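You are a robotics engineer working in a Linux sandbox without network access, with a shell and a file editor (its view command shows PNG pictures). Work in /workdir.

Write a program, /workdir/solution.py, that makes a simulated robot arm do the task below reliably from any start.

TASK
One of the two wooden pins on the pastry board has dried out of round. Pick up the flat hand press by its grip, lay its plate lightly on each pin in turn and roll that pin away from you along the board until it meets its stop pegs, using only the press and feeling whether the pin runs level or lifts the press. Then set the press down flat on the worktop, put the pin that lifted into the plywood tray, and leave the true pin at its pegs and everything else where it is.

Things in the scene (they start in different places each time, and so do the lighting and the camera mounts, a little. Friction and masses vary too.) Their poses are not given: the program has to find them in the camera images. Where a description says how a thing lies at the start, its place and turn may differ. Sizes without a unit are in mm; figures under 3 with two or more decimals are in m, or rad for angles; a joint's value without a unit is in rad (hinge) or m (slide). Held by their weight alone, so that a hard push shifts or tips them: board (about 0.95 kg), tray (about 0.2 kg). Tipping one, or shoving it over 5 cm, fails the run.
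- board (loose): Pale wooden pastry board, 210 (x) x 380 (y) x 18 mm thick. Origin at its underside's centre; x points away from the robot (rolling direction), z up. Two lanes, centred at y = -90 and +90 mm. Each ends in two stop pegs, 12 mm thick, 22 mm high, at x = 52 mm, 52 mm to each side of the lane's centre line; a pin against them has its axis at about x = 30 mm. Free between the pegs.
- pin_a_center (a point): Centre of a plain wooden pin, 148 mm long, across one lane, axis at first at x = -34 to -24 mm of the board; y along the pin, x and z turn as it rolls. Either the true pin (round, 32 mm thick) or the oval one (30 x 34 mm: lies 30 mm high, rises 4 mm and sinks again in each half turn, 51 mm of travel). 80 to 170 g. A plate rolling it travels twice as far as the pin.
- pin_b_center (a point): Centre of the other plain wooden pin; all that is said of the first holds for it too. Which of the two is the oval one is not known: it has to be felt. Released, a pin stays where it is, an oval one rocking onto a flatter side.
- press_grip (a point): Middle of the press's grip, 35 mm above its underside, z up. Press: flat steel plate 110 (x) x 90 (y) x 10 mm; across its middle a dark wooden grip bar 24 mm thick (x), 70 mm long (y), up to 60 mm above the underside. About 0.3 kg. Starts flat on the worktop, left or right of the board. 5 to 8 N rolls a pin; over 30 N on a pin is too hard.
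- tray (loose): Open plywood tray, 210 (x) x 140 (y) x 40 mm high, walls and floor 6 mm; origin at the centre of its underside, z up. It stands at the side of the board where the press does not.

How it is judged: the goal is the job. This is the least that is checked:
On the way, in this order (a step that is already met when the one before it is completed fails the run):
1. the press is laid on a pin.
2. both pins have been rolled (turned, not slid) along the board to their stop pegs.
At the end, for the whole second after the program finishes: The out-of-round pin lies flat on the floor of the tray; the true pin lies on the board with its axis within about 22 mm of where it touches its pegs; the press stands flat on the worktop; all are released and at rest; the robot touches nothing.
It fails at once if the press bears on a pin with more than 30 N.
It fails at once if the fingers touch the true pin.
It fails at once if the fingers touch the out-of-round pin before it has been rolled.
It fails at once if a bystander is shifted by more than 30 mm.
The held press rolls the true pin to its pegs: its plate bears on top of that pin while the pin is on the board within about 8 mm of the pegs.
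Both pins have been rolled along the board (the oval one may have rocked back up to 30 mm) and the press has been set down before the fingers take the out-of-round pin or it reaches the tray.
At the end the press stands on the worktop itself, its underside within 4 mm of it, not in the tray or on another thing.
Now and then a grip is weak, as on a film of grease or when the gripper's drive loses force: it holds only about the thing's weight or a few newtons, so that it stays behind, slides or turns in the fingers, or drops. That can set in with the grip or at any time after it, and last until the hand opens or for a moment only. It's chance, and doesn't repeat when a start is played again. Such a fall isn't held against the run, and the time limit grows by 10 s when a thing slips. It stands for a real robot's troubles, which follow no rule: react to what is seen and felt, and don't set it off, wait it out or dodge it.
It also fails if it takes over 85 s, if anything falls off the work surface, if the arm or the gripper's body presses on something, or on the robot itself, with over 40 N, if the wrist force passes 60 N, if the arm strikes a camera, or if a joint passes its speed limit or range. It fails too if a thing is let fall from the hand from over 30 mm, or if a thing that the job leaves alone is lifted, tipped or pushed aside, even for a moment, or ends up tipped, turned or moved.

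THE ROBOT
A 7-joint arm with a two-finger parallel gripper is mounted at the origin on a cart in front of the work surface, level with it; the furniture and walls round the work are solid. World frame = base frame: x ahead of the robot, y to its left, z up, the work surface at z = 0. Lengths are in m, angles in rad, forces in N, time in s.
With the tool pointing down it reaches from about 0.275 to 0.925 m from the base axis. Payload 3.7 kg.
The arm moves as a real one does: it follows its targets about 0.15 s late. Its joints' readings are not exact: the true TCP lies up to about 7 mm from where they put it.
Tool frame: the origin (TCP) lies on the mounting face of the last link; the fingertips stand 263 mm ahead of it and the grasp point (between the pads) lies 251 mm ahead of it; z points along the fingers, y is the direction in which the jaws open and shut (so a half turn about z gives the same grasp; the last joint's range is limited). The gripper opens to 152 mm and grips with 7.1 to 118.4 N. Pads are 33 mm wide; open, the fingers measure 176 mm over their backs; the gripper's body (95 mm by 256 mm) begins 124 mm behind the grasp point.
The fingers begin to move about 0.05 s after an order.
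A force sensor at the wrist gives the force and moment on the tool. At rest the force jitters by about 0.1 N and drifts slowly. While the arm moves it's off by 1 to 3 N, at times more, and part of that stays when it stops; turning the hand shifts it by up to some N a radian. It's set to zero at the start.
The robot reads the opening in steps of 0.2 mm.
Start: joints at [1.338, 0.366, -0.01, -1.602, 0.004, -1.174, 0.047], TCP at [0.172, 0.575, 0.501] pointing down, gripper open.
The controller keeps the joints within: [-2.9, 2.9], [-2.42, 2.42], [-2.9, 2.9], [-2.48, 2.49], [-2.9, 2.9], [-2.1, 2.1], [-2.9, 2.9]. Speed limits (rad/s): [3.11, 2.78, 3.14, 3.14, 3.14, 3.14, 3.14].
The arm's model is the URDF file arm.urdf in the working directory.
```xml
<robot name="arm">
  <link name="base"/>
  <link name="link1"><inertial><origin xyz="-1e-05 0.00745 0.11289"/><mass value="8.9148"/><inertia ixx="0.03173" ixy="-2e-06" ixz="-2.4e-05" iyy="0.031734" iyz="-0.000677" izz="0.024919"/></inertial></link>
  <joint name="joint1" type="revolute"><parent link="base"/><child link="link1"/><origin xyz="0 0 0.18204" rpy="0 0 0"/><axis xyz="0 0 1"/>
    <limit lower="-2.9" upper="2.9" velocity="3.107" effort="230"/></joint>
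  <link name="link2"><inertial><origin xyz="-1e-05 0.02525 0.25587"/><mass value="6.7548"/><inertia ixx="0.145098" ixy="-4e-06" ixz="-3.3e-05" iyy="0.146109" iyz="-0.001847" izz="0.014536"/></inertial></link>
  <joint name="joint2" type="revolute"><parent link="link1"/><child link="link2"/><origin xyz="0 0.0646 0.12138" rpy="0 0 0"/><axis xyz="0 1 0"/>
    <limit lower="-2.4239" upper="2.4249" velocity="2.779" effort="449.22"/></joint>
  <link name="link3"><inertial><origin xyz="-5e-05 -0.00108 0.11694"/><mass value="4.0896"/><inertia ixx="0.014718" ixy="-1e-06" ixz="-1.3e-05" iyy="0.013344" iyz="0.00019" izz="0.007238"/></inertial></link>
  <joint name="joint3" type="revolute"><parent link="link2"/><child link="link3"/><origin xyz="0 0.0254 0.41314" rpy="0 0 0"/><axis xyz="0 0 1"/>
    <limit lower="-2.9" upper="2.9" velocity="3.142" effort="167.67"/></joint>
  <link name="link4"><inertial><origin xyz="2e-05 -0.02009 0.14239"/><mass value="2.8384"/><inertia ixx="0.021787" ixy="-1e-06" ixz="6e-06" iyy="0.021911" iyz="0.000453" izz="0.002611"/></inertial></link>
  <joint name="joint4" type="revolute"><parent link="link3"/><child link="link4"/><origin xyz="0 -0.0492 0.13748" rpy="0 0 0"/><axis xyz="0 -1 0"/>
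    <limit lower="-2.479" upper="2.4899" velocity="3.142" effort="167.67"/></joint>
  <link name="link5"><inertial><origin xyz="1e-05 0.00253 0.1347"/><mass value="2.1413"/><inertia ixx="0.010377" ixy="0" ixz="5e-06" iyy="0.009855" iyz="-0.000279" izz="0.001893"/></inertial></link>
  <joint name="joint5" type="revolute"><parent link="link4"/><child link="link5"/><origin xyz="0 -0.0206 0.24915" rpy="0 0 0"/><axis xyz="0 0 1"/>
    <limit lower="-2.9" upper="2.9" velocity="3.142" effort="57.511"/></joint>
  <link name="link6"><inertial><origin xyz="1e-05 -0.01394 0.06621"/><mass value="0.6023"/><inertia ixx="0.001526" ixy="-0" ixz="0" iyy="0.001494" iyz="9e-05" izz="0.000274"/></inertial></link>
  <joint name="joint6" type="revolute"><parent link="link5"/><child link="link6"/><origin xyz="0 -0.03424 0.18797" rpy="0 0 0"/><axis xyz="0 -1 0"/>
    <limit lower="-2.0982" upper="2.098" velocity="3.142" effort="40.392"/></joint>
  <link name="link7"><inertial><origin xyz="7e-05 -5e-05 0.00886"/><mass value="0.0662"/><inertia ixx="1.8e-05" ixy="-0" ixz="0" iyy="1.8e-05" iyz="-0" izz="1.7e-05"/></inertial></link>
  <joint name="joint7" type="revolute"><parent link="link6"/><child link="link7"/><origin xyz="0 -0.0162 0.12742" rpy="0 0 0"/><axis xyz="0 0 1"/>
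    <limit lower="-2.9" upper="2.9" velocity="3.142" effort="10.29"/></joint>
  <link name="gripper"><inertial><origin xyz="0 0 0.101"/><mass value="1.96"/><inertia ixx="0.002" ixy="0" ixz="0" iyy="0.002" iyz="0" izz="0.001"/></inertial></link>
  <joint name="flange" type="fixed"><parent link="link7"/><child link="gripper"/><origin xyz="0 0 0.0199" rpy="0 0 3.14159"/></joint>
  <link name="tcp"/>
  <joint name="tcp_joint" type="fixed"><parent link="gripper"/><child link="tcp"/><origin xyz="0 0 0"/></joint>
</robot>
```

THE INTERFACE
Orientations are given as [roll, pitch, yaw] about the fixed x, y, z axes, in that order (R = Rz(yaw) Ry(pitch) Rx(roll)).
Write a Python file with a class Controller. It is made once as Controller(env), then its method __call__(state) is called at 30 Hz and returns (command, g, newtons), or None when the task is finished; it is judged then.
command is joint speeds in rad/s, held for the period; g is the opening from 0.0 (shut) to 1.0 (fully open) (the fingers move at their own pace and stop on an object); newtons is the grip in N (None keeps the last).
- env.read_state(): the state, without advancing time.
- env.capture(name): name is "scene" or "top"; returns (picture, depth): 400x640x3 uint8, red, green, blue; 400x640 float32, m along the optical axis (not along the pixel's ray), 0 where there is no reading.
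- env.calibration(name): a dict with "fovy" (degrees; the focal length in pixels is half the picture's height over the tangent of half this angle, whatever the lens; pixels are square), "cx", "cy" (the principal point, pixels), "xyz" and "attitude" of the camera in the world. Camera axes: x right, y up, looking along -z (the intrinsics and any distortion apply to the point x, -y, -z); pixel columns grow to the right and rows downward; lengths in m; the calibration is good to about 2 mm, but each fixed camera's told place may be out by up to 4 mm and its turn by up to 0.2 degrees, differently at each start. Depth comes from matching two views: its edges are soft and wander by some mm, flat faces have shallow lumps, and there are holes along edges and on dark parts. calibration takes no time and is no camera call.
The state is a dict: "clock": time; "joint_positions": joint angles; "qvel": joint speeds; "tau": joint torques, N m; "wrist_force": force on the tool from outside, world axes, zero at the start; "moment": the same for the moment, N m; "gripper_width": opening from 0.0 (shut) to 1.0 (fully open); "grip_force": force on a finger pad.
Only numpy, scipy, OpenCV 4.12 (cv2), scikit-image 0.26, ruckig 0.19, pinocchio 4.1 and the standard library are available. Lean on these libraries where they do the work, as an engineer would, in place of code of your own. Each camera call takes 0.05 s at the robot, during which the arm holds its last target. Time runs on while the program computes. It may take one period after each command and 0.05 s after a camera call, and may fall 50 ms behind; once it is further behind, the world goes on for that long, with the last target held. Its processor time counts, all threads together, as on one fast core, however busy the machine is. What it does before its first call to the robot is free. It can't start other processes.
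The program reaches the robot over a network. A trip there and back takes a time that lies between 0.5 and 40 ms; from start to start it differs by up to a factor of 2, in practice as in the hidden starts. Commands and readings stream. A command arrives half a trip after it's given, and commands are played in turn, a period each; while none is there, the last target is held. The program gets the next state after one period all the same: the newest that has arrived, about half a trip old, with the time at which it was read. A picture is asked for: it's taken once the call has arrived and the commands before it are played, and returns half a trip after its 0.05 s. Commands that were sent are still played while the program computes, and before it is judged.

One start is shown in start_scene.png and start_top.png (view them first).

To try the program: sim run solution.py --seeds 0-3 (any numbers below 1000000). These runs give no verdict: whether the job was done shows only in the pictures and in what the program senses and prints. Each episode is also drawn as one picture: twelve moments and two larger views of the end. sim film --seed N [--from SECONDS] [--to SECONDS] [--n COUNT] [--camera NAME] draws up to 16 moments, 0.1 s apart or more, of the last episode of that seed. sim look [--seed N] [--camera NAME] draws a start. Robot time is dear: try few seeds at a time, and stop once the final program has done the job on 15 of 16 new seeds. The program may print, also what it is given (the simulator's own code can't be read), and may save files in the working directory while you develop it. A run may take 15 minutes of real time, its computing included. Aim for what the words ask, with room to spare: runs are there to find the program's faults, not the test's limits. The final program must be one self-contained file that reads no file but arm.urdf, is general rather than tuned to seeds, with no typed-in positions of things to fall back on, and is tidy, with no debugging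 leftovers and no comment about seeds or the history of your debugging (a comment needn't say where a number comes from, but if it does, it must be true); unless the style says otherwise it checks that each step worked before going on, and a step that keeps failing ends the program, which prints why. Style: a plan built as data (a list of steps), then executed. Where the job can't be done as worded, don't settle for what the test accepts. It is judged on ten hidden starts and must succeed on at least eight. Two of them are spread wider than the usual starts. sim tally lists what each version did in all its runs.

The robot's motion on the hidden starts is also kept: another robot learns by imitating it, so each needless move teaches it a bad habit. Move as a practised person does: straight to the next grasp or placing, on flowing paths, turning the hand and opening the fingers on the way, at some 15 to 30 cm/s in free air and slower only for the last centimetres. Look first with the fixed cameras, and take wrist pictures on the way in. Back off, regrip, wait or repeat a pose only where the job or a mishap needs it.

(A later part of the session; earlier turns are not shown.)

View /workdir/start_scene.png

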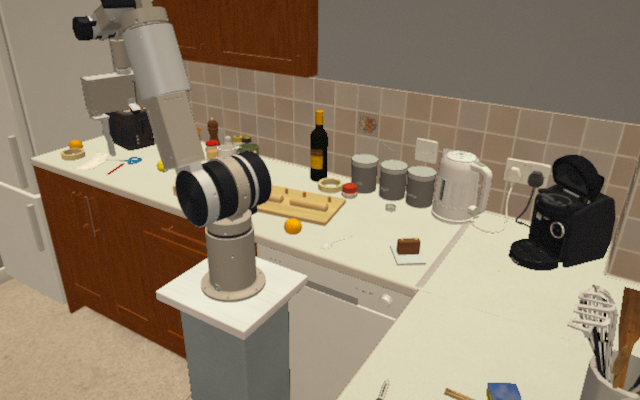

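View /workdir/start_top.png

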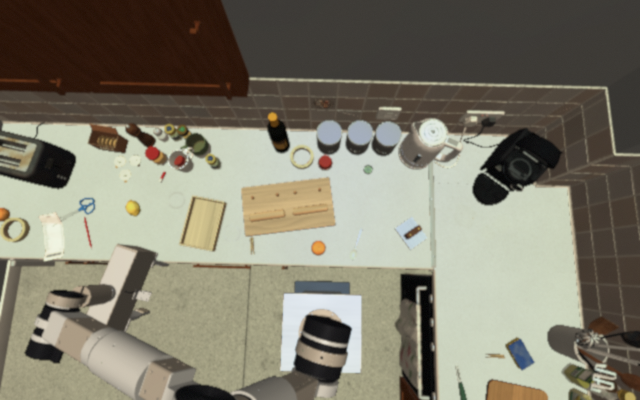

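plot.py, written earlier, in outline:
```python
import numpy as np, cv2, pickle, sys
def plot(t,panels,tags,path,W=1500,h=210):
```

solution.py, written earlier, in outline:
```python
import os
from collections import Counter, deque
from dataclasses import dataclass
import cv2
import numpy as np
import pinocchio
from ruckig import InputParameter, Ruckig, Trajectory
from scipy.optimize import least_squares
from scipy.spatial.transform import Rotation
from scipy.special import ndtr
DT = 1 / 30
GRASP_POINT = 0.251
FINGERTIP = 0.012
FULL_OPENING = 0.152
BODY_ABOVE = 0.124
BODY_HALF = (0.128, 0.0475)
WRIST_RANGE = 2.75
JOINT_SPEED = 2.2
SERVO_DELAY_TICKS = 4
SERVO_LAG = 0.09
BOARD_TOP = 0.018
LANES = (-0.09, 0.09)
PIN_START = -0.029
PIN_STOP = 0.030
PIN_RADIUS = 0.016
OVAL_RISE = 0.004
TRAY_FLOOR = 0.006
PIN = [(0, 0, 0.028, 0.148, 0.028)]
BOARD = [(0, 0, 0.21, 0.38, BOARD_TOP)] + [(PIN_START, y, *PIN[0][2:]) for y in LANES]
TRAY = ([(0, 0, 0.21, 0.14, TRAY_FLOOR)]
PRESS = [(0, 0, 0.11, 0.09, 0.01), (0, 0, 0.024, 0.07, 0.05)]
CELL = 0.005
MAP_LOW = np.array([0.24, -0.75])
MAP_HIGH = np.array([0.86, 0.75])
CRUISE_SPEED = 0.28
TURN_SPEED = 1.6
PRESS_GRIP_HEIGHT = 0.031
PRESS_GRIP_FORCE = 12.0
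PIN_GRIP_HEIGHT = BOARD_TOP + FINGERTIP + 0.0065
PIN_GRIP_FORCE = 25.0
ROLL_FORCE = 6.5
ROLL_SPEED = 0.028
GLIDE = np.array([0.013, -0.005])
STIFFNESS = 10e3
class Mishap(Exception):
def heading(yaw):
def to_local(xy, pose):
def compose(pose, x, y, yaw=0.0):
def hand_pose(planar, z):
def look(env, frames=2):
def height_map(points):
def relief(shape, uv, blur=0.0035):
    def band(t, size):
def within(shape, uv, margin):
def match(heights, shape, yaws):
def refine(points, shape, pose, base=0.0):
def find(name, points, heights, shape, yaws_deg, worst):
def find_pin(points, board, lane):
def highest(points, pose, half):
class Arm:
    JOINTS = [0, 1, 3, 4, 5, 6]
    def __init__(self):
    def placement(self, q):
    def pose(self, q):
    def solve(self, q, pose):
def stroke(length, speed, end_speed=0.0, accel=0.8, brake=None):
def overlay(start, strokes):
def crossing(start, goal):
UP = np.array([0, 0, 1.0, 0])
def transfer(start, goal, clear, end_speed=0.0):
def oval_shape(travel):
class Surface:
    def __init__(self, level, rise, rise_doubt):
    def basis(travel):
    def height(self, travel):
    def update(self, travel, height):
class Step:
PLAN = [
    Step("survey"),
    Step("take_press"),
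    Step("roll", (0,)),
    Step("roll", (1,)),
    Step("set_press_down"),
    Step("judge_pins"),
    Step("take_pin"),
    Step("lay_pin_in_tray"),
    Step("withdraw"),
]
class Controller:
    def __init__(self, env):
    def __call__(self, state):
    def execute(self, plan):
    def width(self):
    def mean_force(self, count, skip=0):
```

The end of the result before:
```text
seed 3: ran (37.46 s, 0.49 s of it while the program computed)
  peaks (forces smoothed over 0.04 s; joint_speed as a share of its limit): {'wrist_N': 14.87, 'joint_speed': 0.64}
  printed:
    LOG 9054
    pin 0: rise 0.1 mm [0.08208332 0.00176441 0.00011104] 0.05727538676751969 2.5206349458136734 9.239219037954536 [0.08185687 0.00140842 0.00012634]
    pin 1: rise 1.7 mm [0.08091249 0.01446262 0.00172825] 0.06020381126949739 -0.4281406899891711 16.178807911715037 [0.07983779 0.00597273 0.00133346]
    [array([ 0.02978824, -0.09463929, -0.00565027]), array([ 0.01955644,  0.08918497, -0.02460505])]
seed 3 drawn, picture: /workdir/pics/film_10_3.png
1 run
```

```bash
cd /workdir; python3 plot.py data/log_9054.pkl
```

View /workdir/pics/p.png

View /workdir/pics/film_10_3.png

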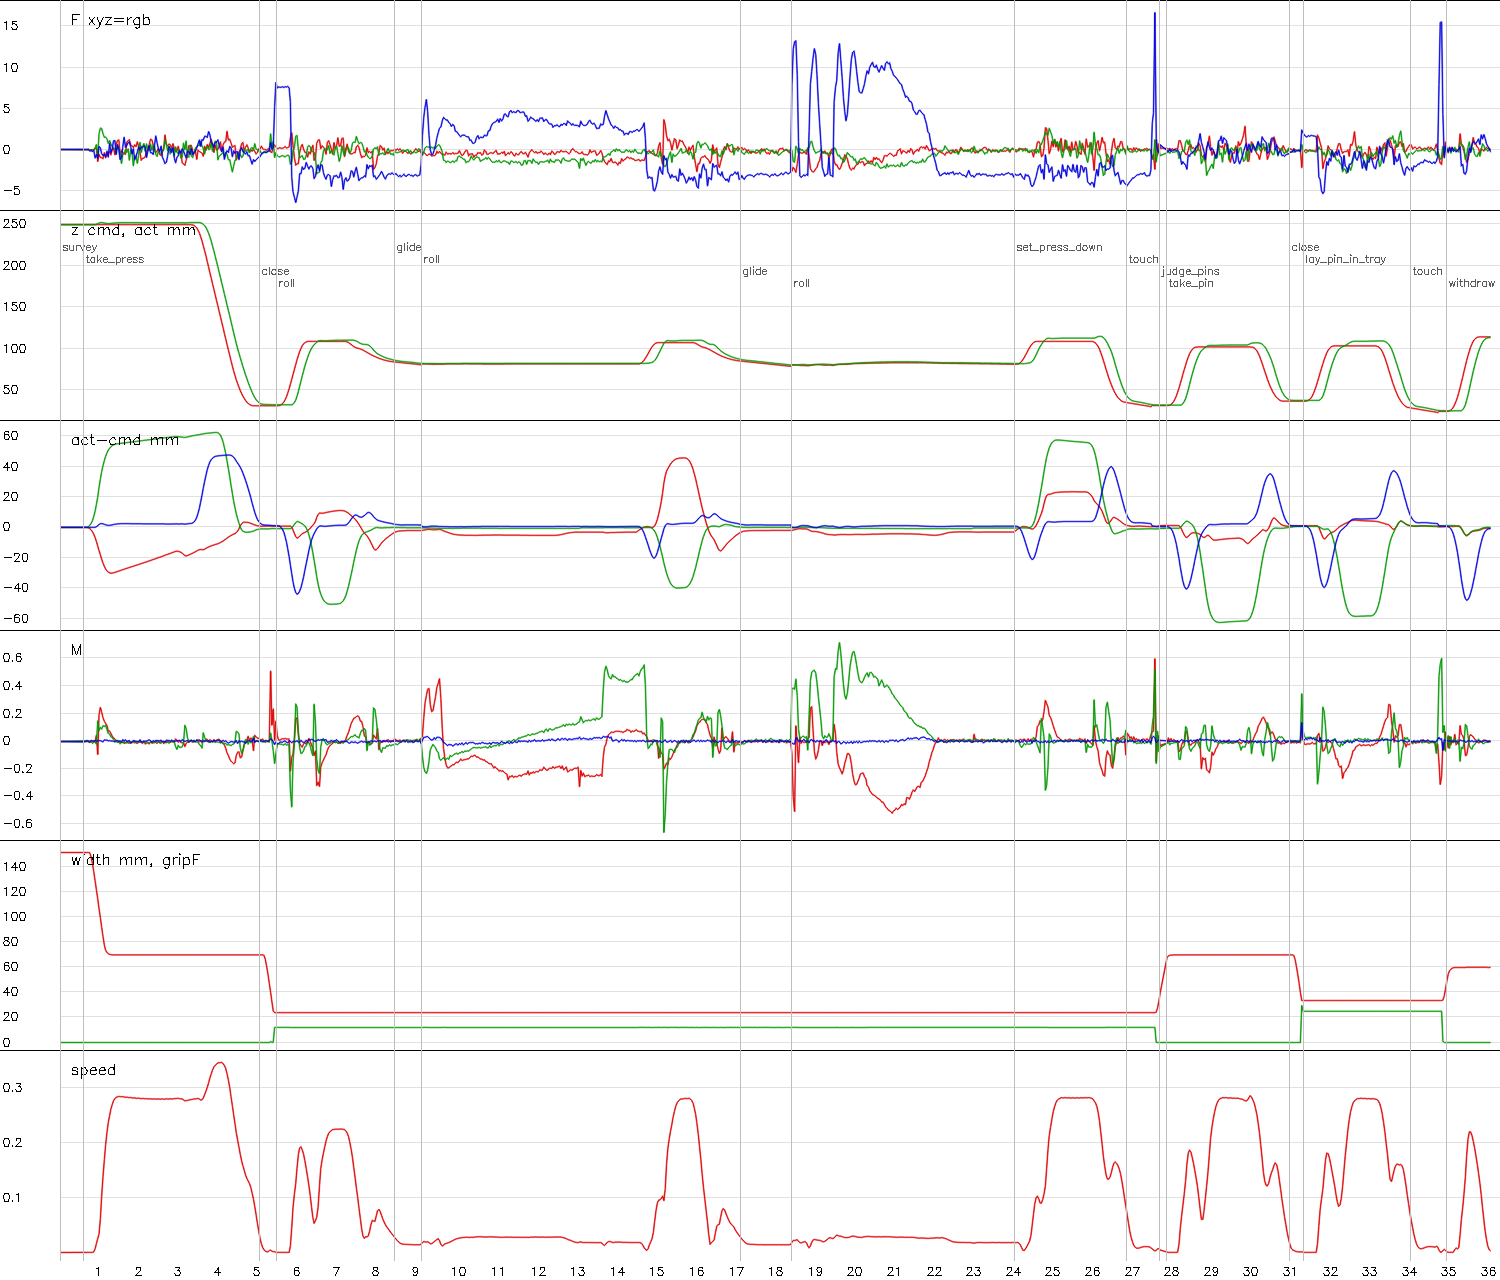

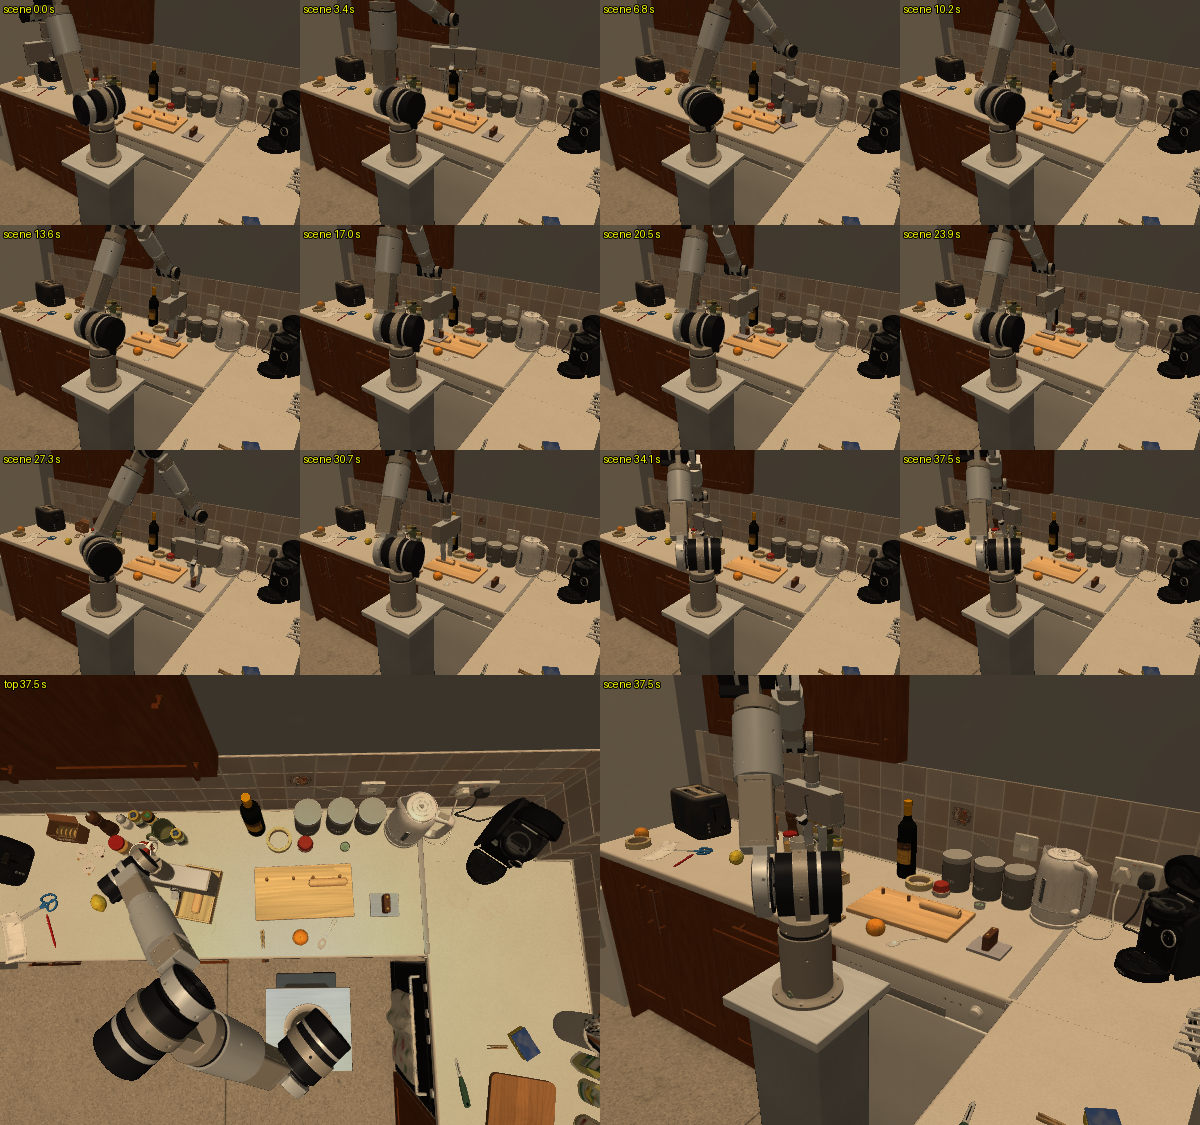

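```bash
cd /workdir; cat > pr.py <<'E'
from plot import *
L=load(sys.argv[1],*map(float,sys.argv[2:4]))
t=L['clock'];F=L['wrist_force']
import pinocchio as pin
m=pin.buildModelFromUrdf('arm.urdf');d=m.createData();f=m.getFrameId('tcp')
G=np.array([pin.computeGeneralizedGravity(m,d,x).copy() for x in L['joint_positions']])
ex=np.array([pin.computeFrameJacobian(m,d,x,f,pin.LOCAL_WORLD_ALIGNED).T@np.r_[F,M] for x,F,M in zip(L['joint_positions'],L['wrist_force'],L['moment'])])
fr=(L['tau']-G+ex)/[17,35.6,10,12.7,2.4,2.4,.8]
g=lambda a:np.gradient(a,axis=0)*30
plot(t,[('F',F),('z cmd,act',np.c_[L['p'][:,2],L['x'][:,2]].clip(0,L['x'][:,2].min()+.007)*1e3),('v 2,4,6,1 mrad/s',g(L['joint_positions'])[:,[1,3,5,0]].clip(-.06,.06)*1e3),('fric 2,4,6,1',fr[:,[1,3,5,0]]),('M',L['moment']),('vx cmd act',np.c_[g(L['p'][:,0]),g(L['x'][:,0])].clip(-.01,.05)*1e3)],L['tag'],sys.argv[4])
E
python3 pr.py data/log_9054.pkl 16.5 24.5 pics/p.png;python3 pr.py data/log_9054.pkl 8 15.2 pics/q.png
```

View /workdir/pics/p.png

View /workdir/pics/q.png

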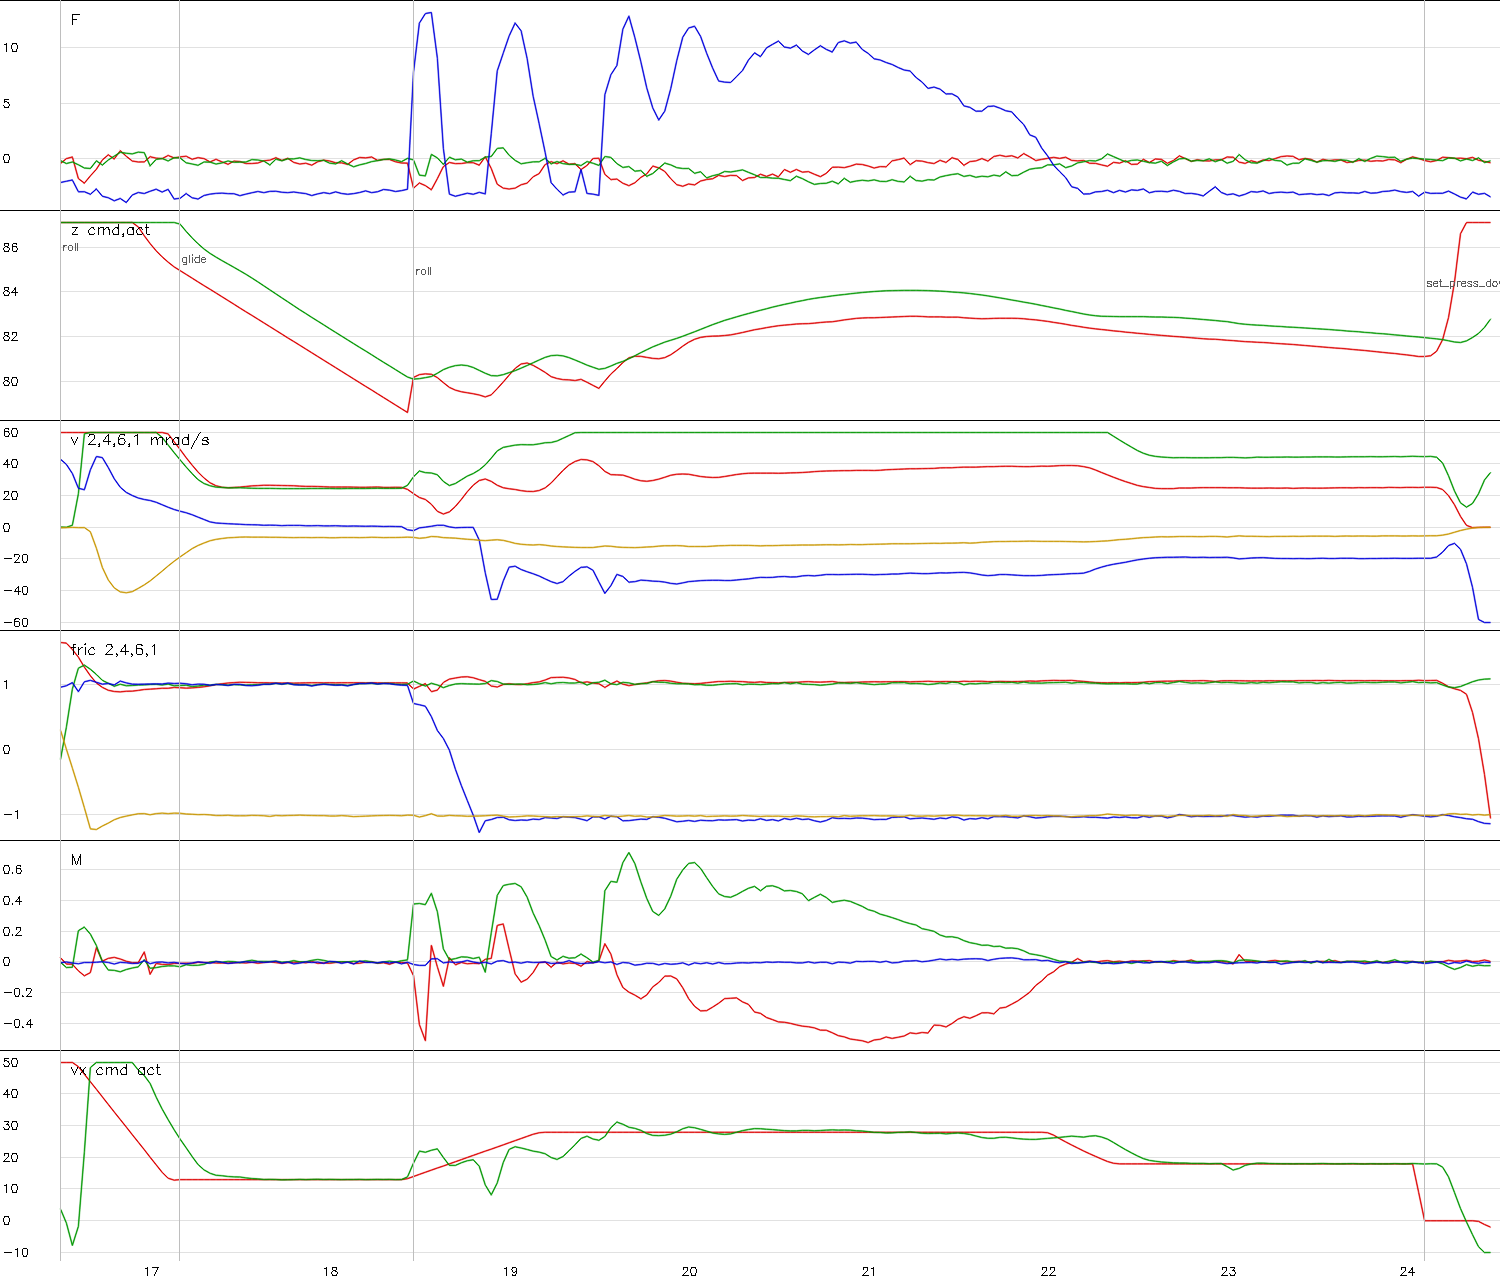

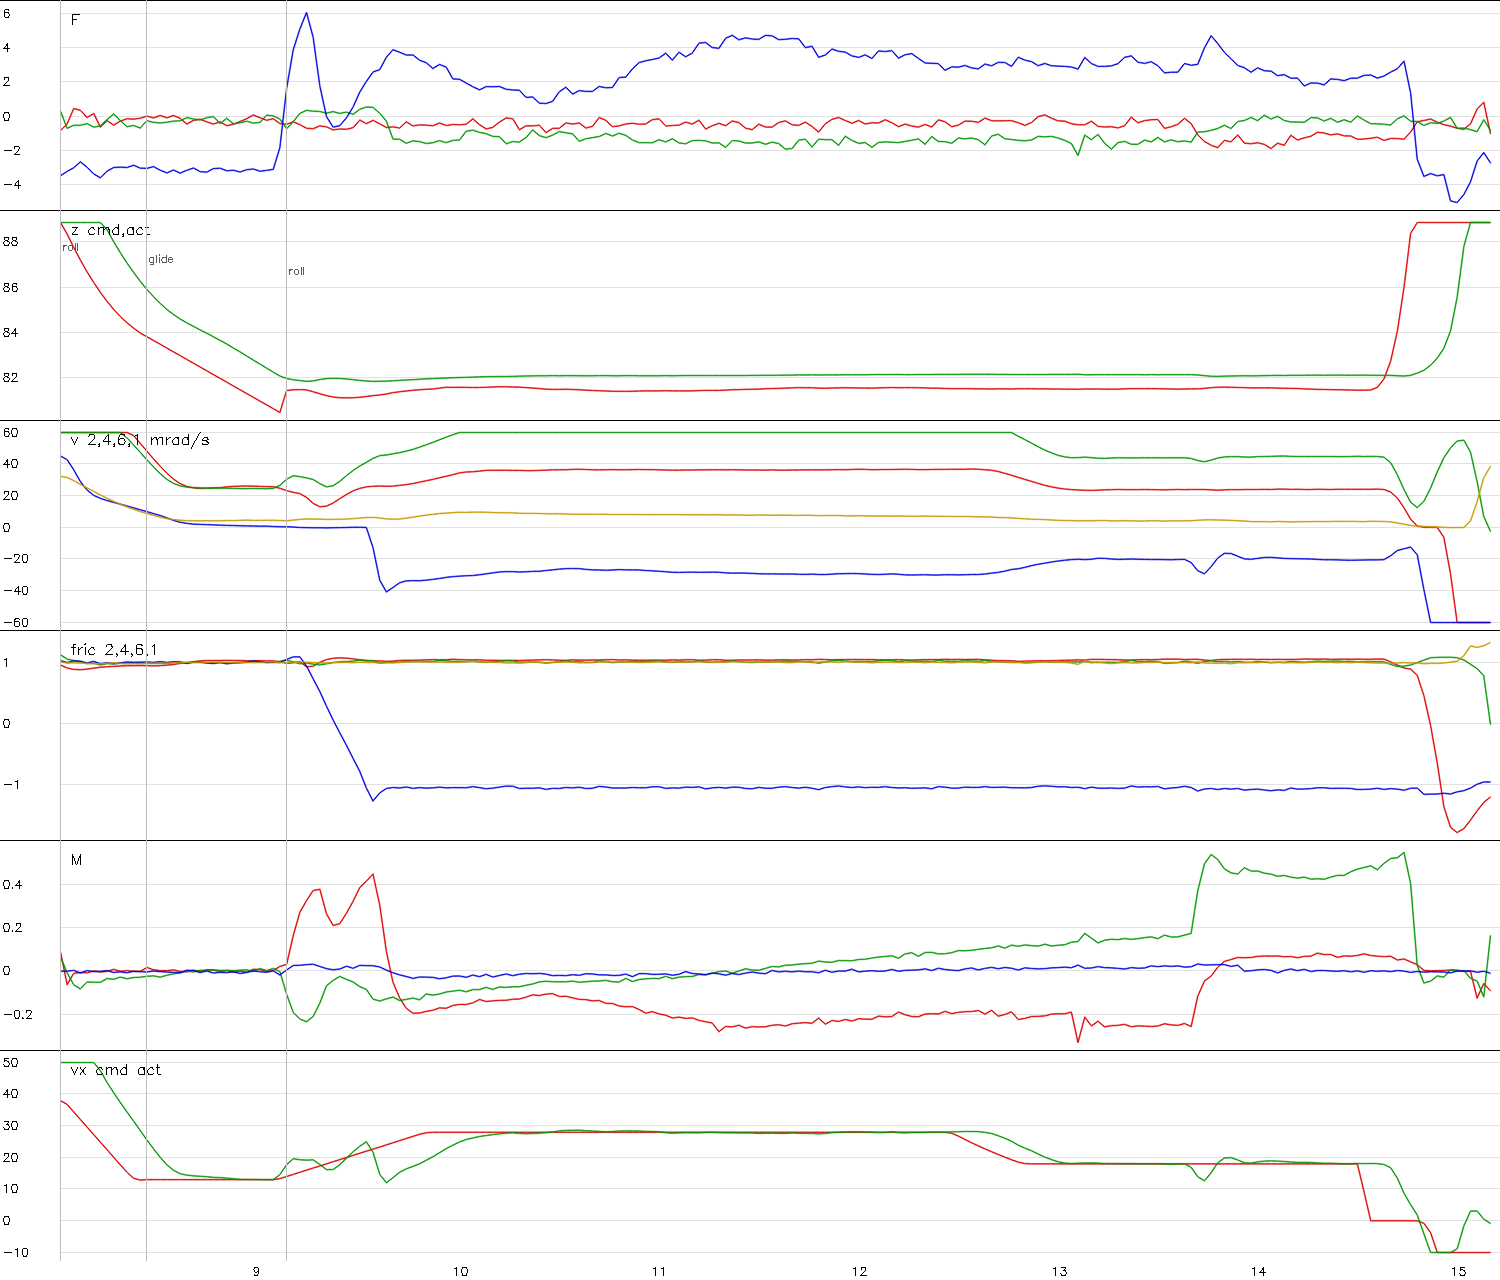

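```bash
cd /workdir; cat > fake.py <<'E'
import pickle,numpy as np
class Env:
    def __init__(s,k): s.d=pickle.load(open(f'data/s{k}.pkl','rb')); s.i=0
    def calibration(s,n): return s.d[n+'_cal']
    def capture(s,n): s.i+=1; return s.d[n][s.i%3]
    def read_state(s): return s.d['state']
E
python3 - <<'E'
from solution import *
import fake
def room(P,p):
    d=np.hypot(*np.maximum(abs(to_local(P[:,:2],p[[0,1,3]]))-BODY_HALF,0).T)
    return np.sort(np.maximum(d,p[2]+BODY_ABOVE-P[:,2]))[[0,3]].round(3)
for k in range(8):
    c=Controller(fake.Env(k));next(c.survey());P=c.obstacles
    print(k,len(P),'press',room(P,hand_pose(c.press,.031)),room(P,hand_pose(compose(c.press,0,0,np.pi/2),.031)),'roll',[room(P,hand_pose(compose(c.board,.07,y),.08)) for y in LANES],'pin',[room(P,hand_pose(compose(c.board,.02,y),.036)) for y in LANES],'tray',room(P,hand_pose(compose(c.tray,0,0,np.pi/2),.024)))
E
```

```text
0 16294 press [0.131 0.132] [0.139 0.139] roll [array([0.067, 0.069]), array([0.064, 0.065])] pin [array([0.086, 0.087]), array([0.056, 0.057])] tray [0.095 0.097]
1 29543 press [0.123 0.125] [0.137 0.138] roll [array([0.066, 0.066]), array([0.059, 0.059])] pin [array([0.075, 0.075]), array([0.106, 0.107])] tray [0.105 0.107]
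2 19817 press [0.091 0.092] [0.021 0.022] roll [array([0.069, 0.07 ]), array([0.063, 0.067])] pin [array([0.098, 0.1  ]), array([0.085, 0.085])] tray [0.093 0.095]
3 25991 press [0.102 0.102] [0.101 0.103] roll [array([0.064, 0.065]), array([0.045, 0.046])] pin [array([0.076, 0.077]), array([0.091, 0.092])] tray [0.072 0.075]
4 28823 press [0.078 0.079] [0.111 0.113] roll [array([0.068, 0.07 ]), array([0.064, 0.067])] pin [array([0.106, 0.108]), array([0.093, 0.093])] tray [0.109 0.111]
5 26696 press [0. 0.] [0.053 0.054] roll [array([0.069, 0.071]), array([0.066, 0.067])] pin [array([0.106, 0.109]), array([0.087, 0.088])] tray [0.048 0.051]
6 24543 press [0.101 0.103] [0.096 0.099] roll [array([0.065, 0.069]), array([0.054, 0.055])] pin [array([0.098, 0.098]), array([0.095, 0.096])] tray [0.097 0.099]
7 26766 press [0.059 0.061] [0.108 0.111] roll [array([0.065, 0.067]), array([0.065, 0.066])] pin [array([0.069, 0.07 ]), array([0.056, 0.057])] tray [0.098 0.099]
```

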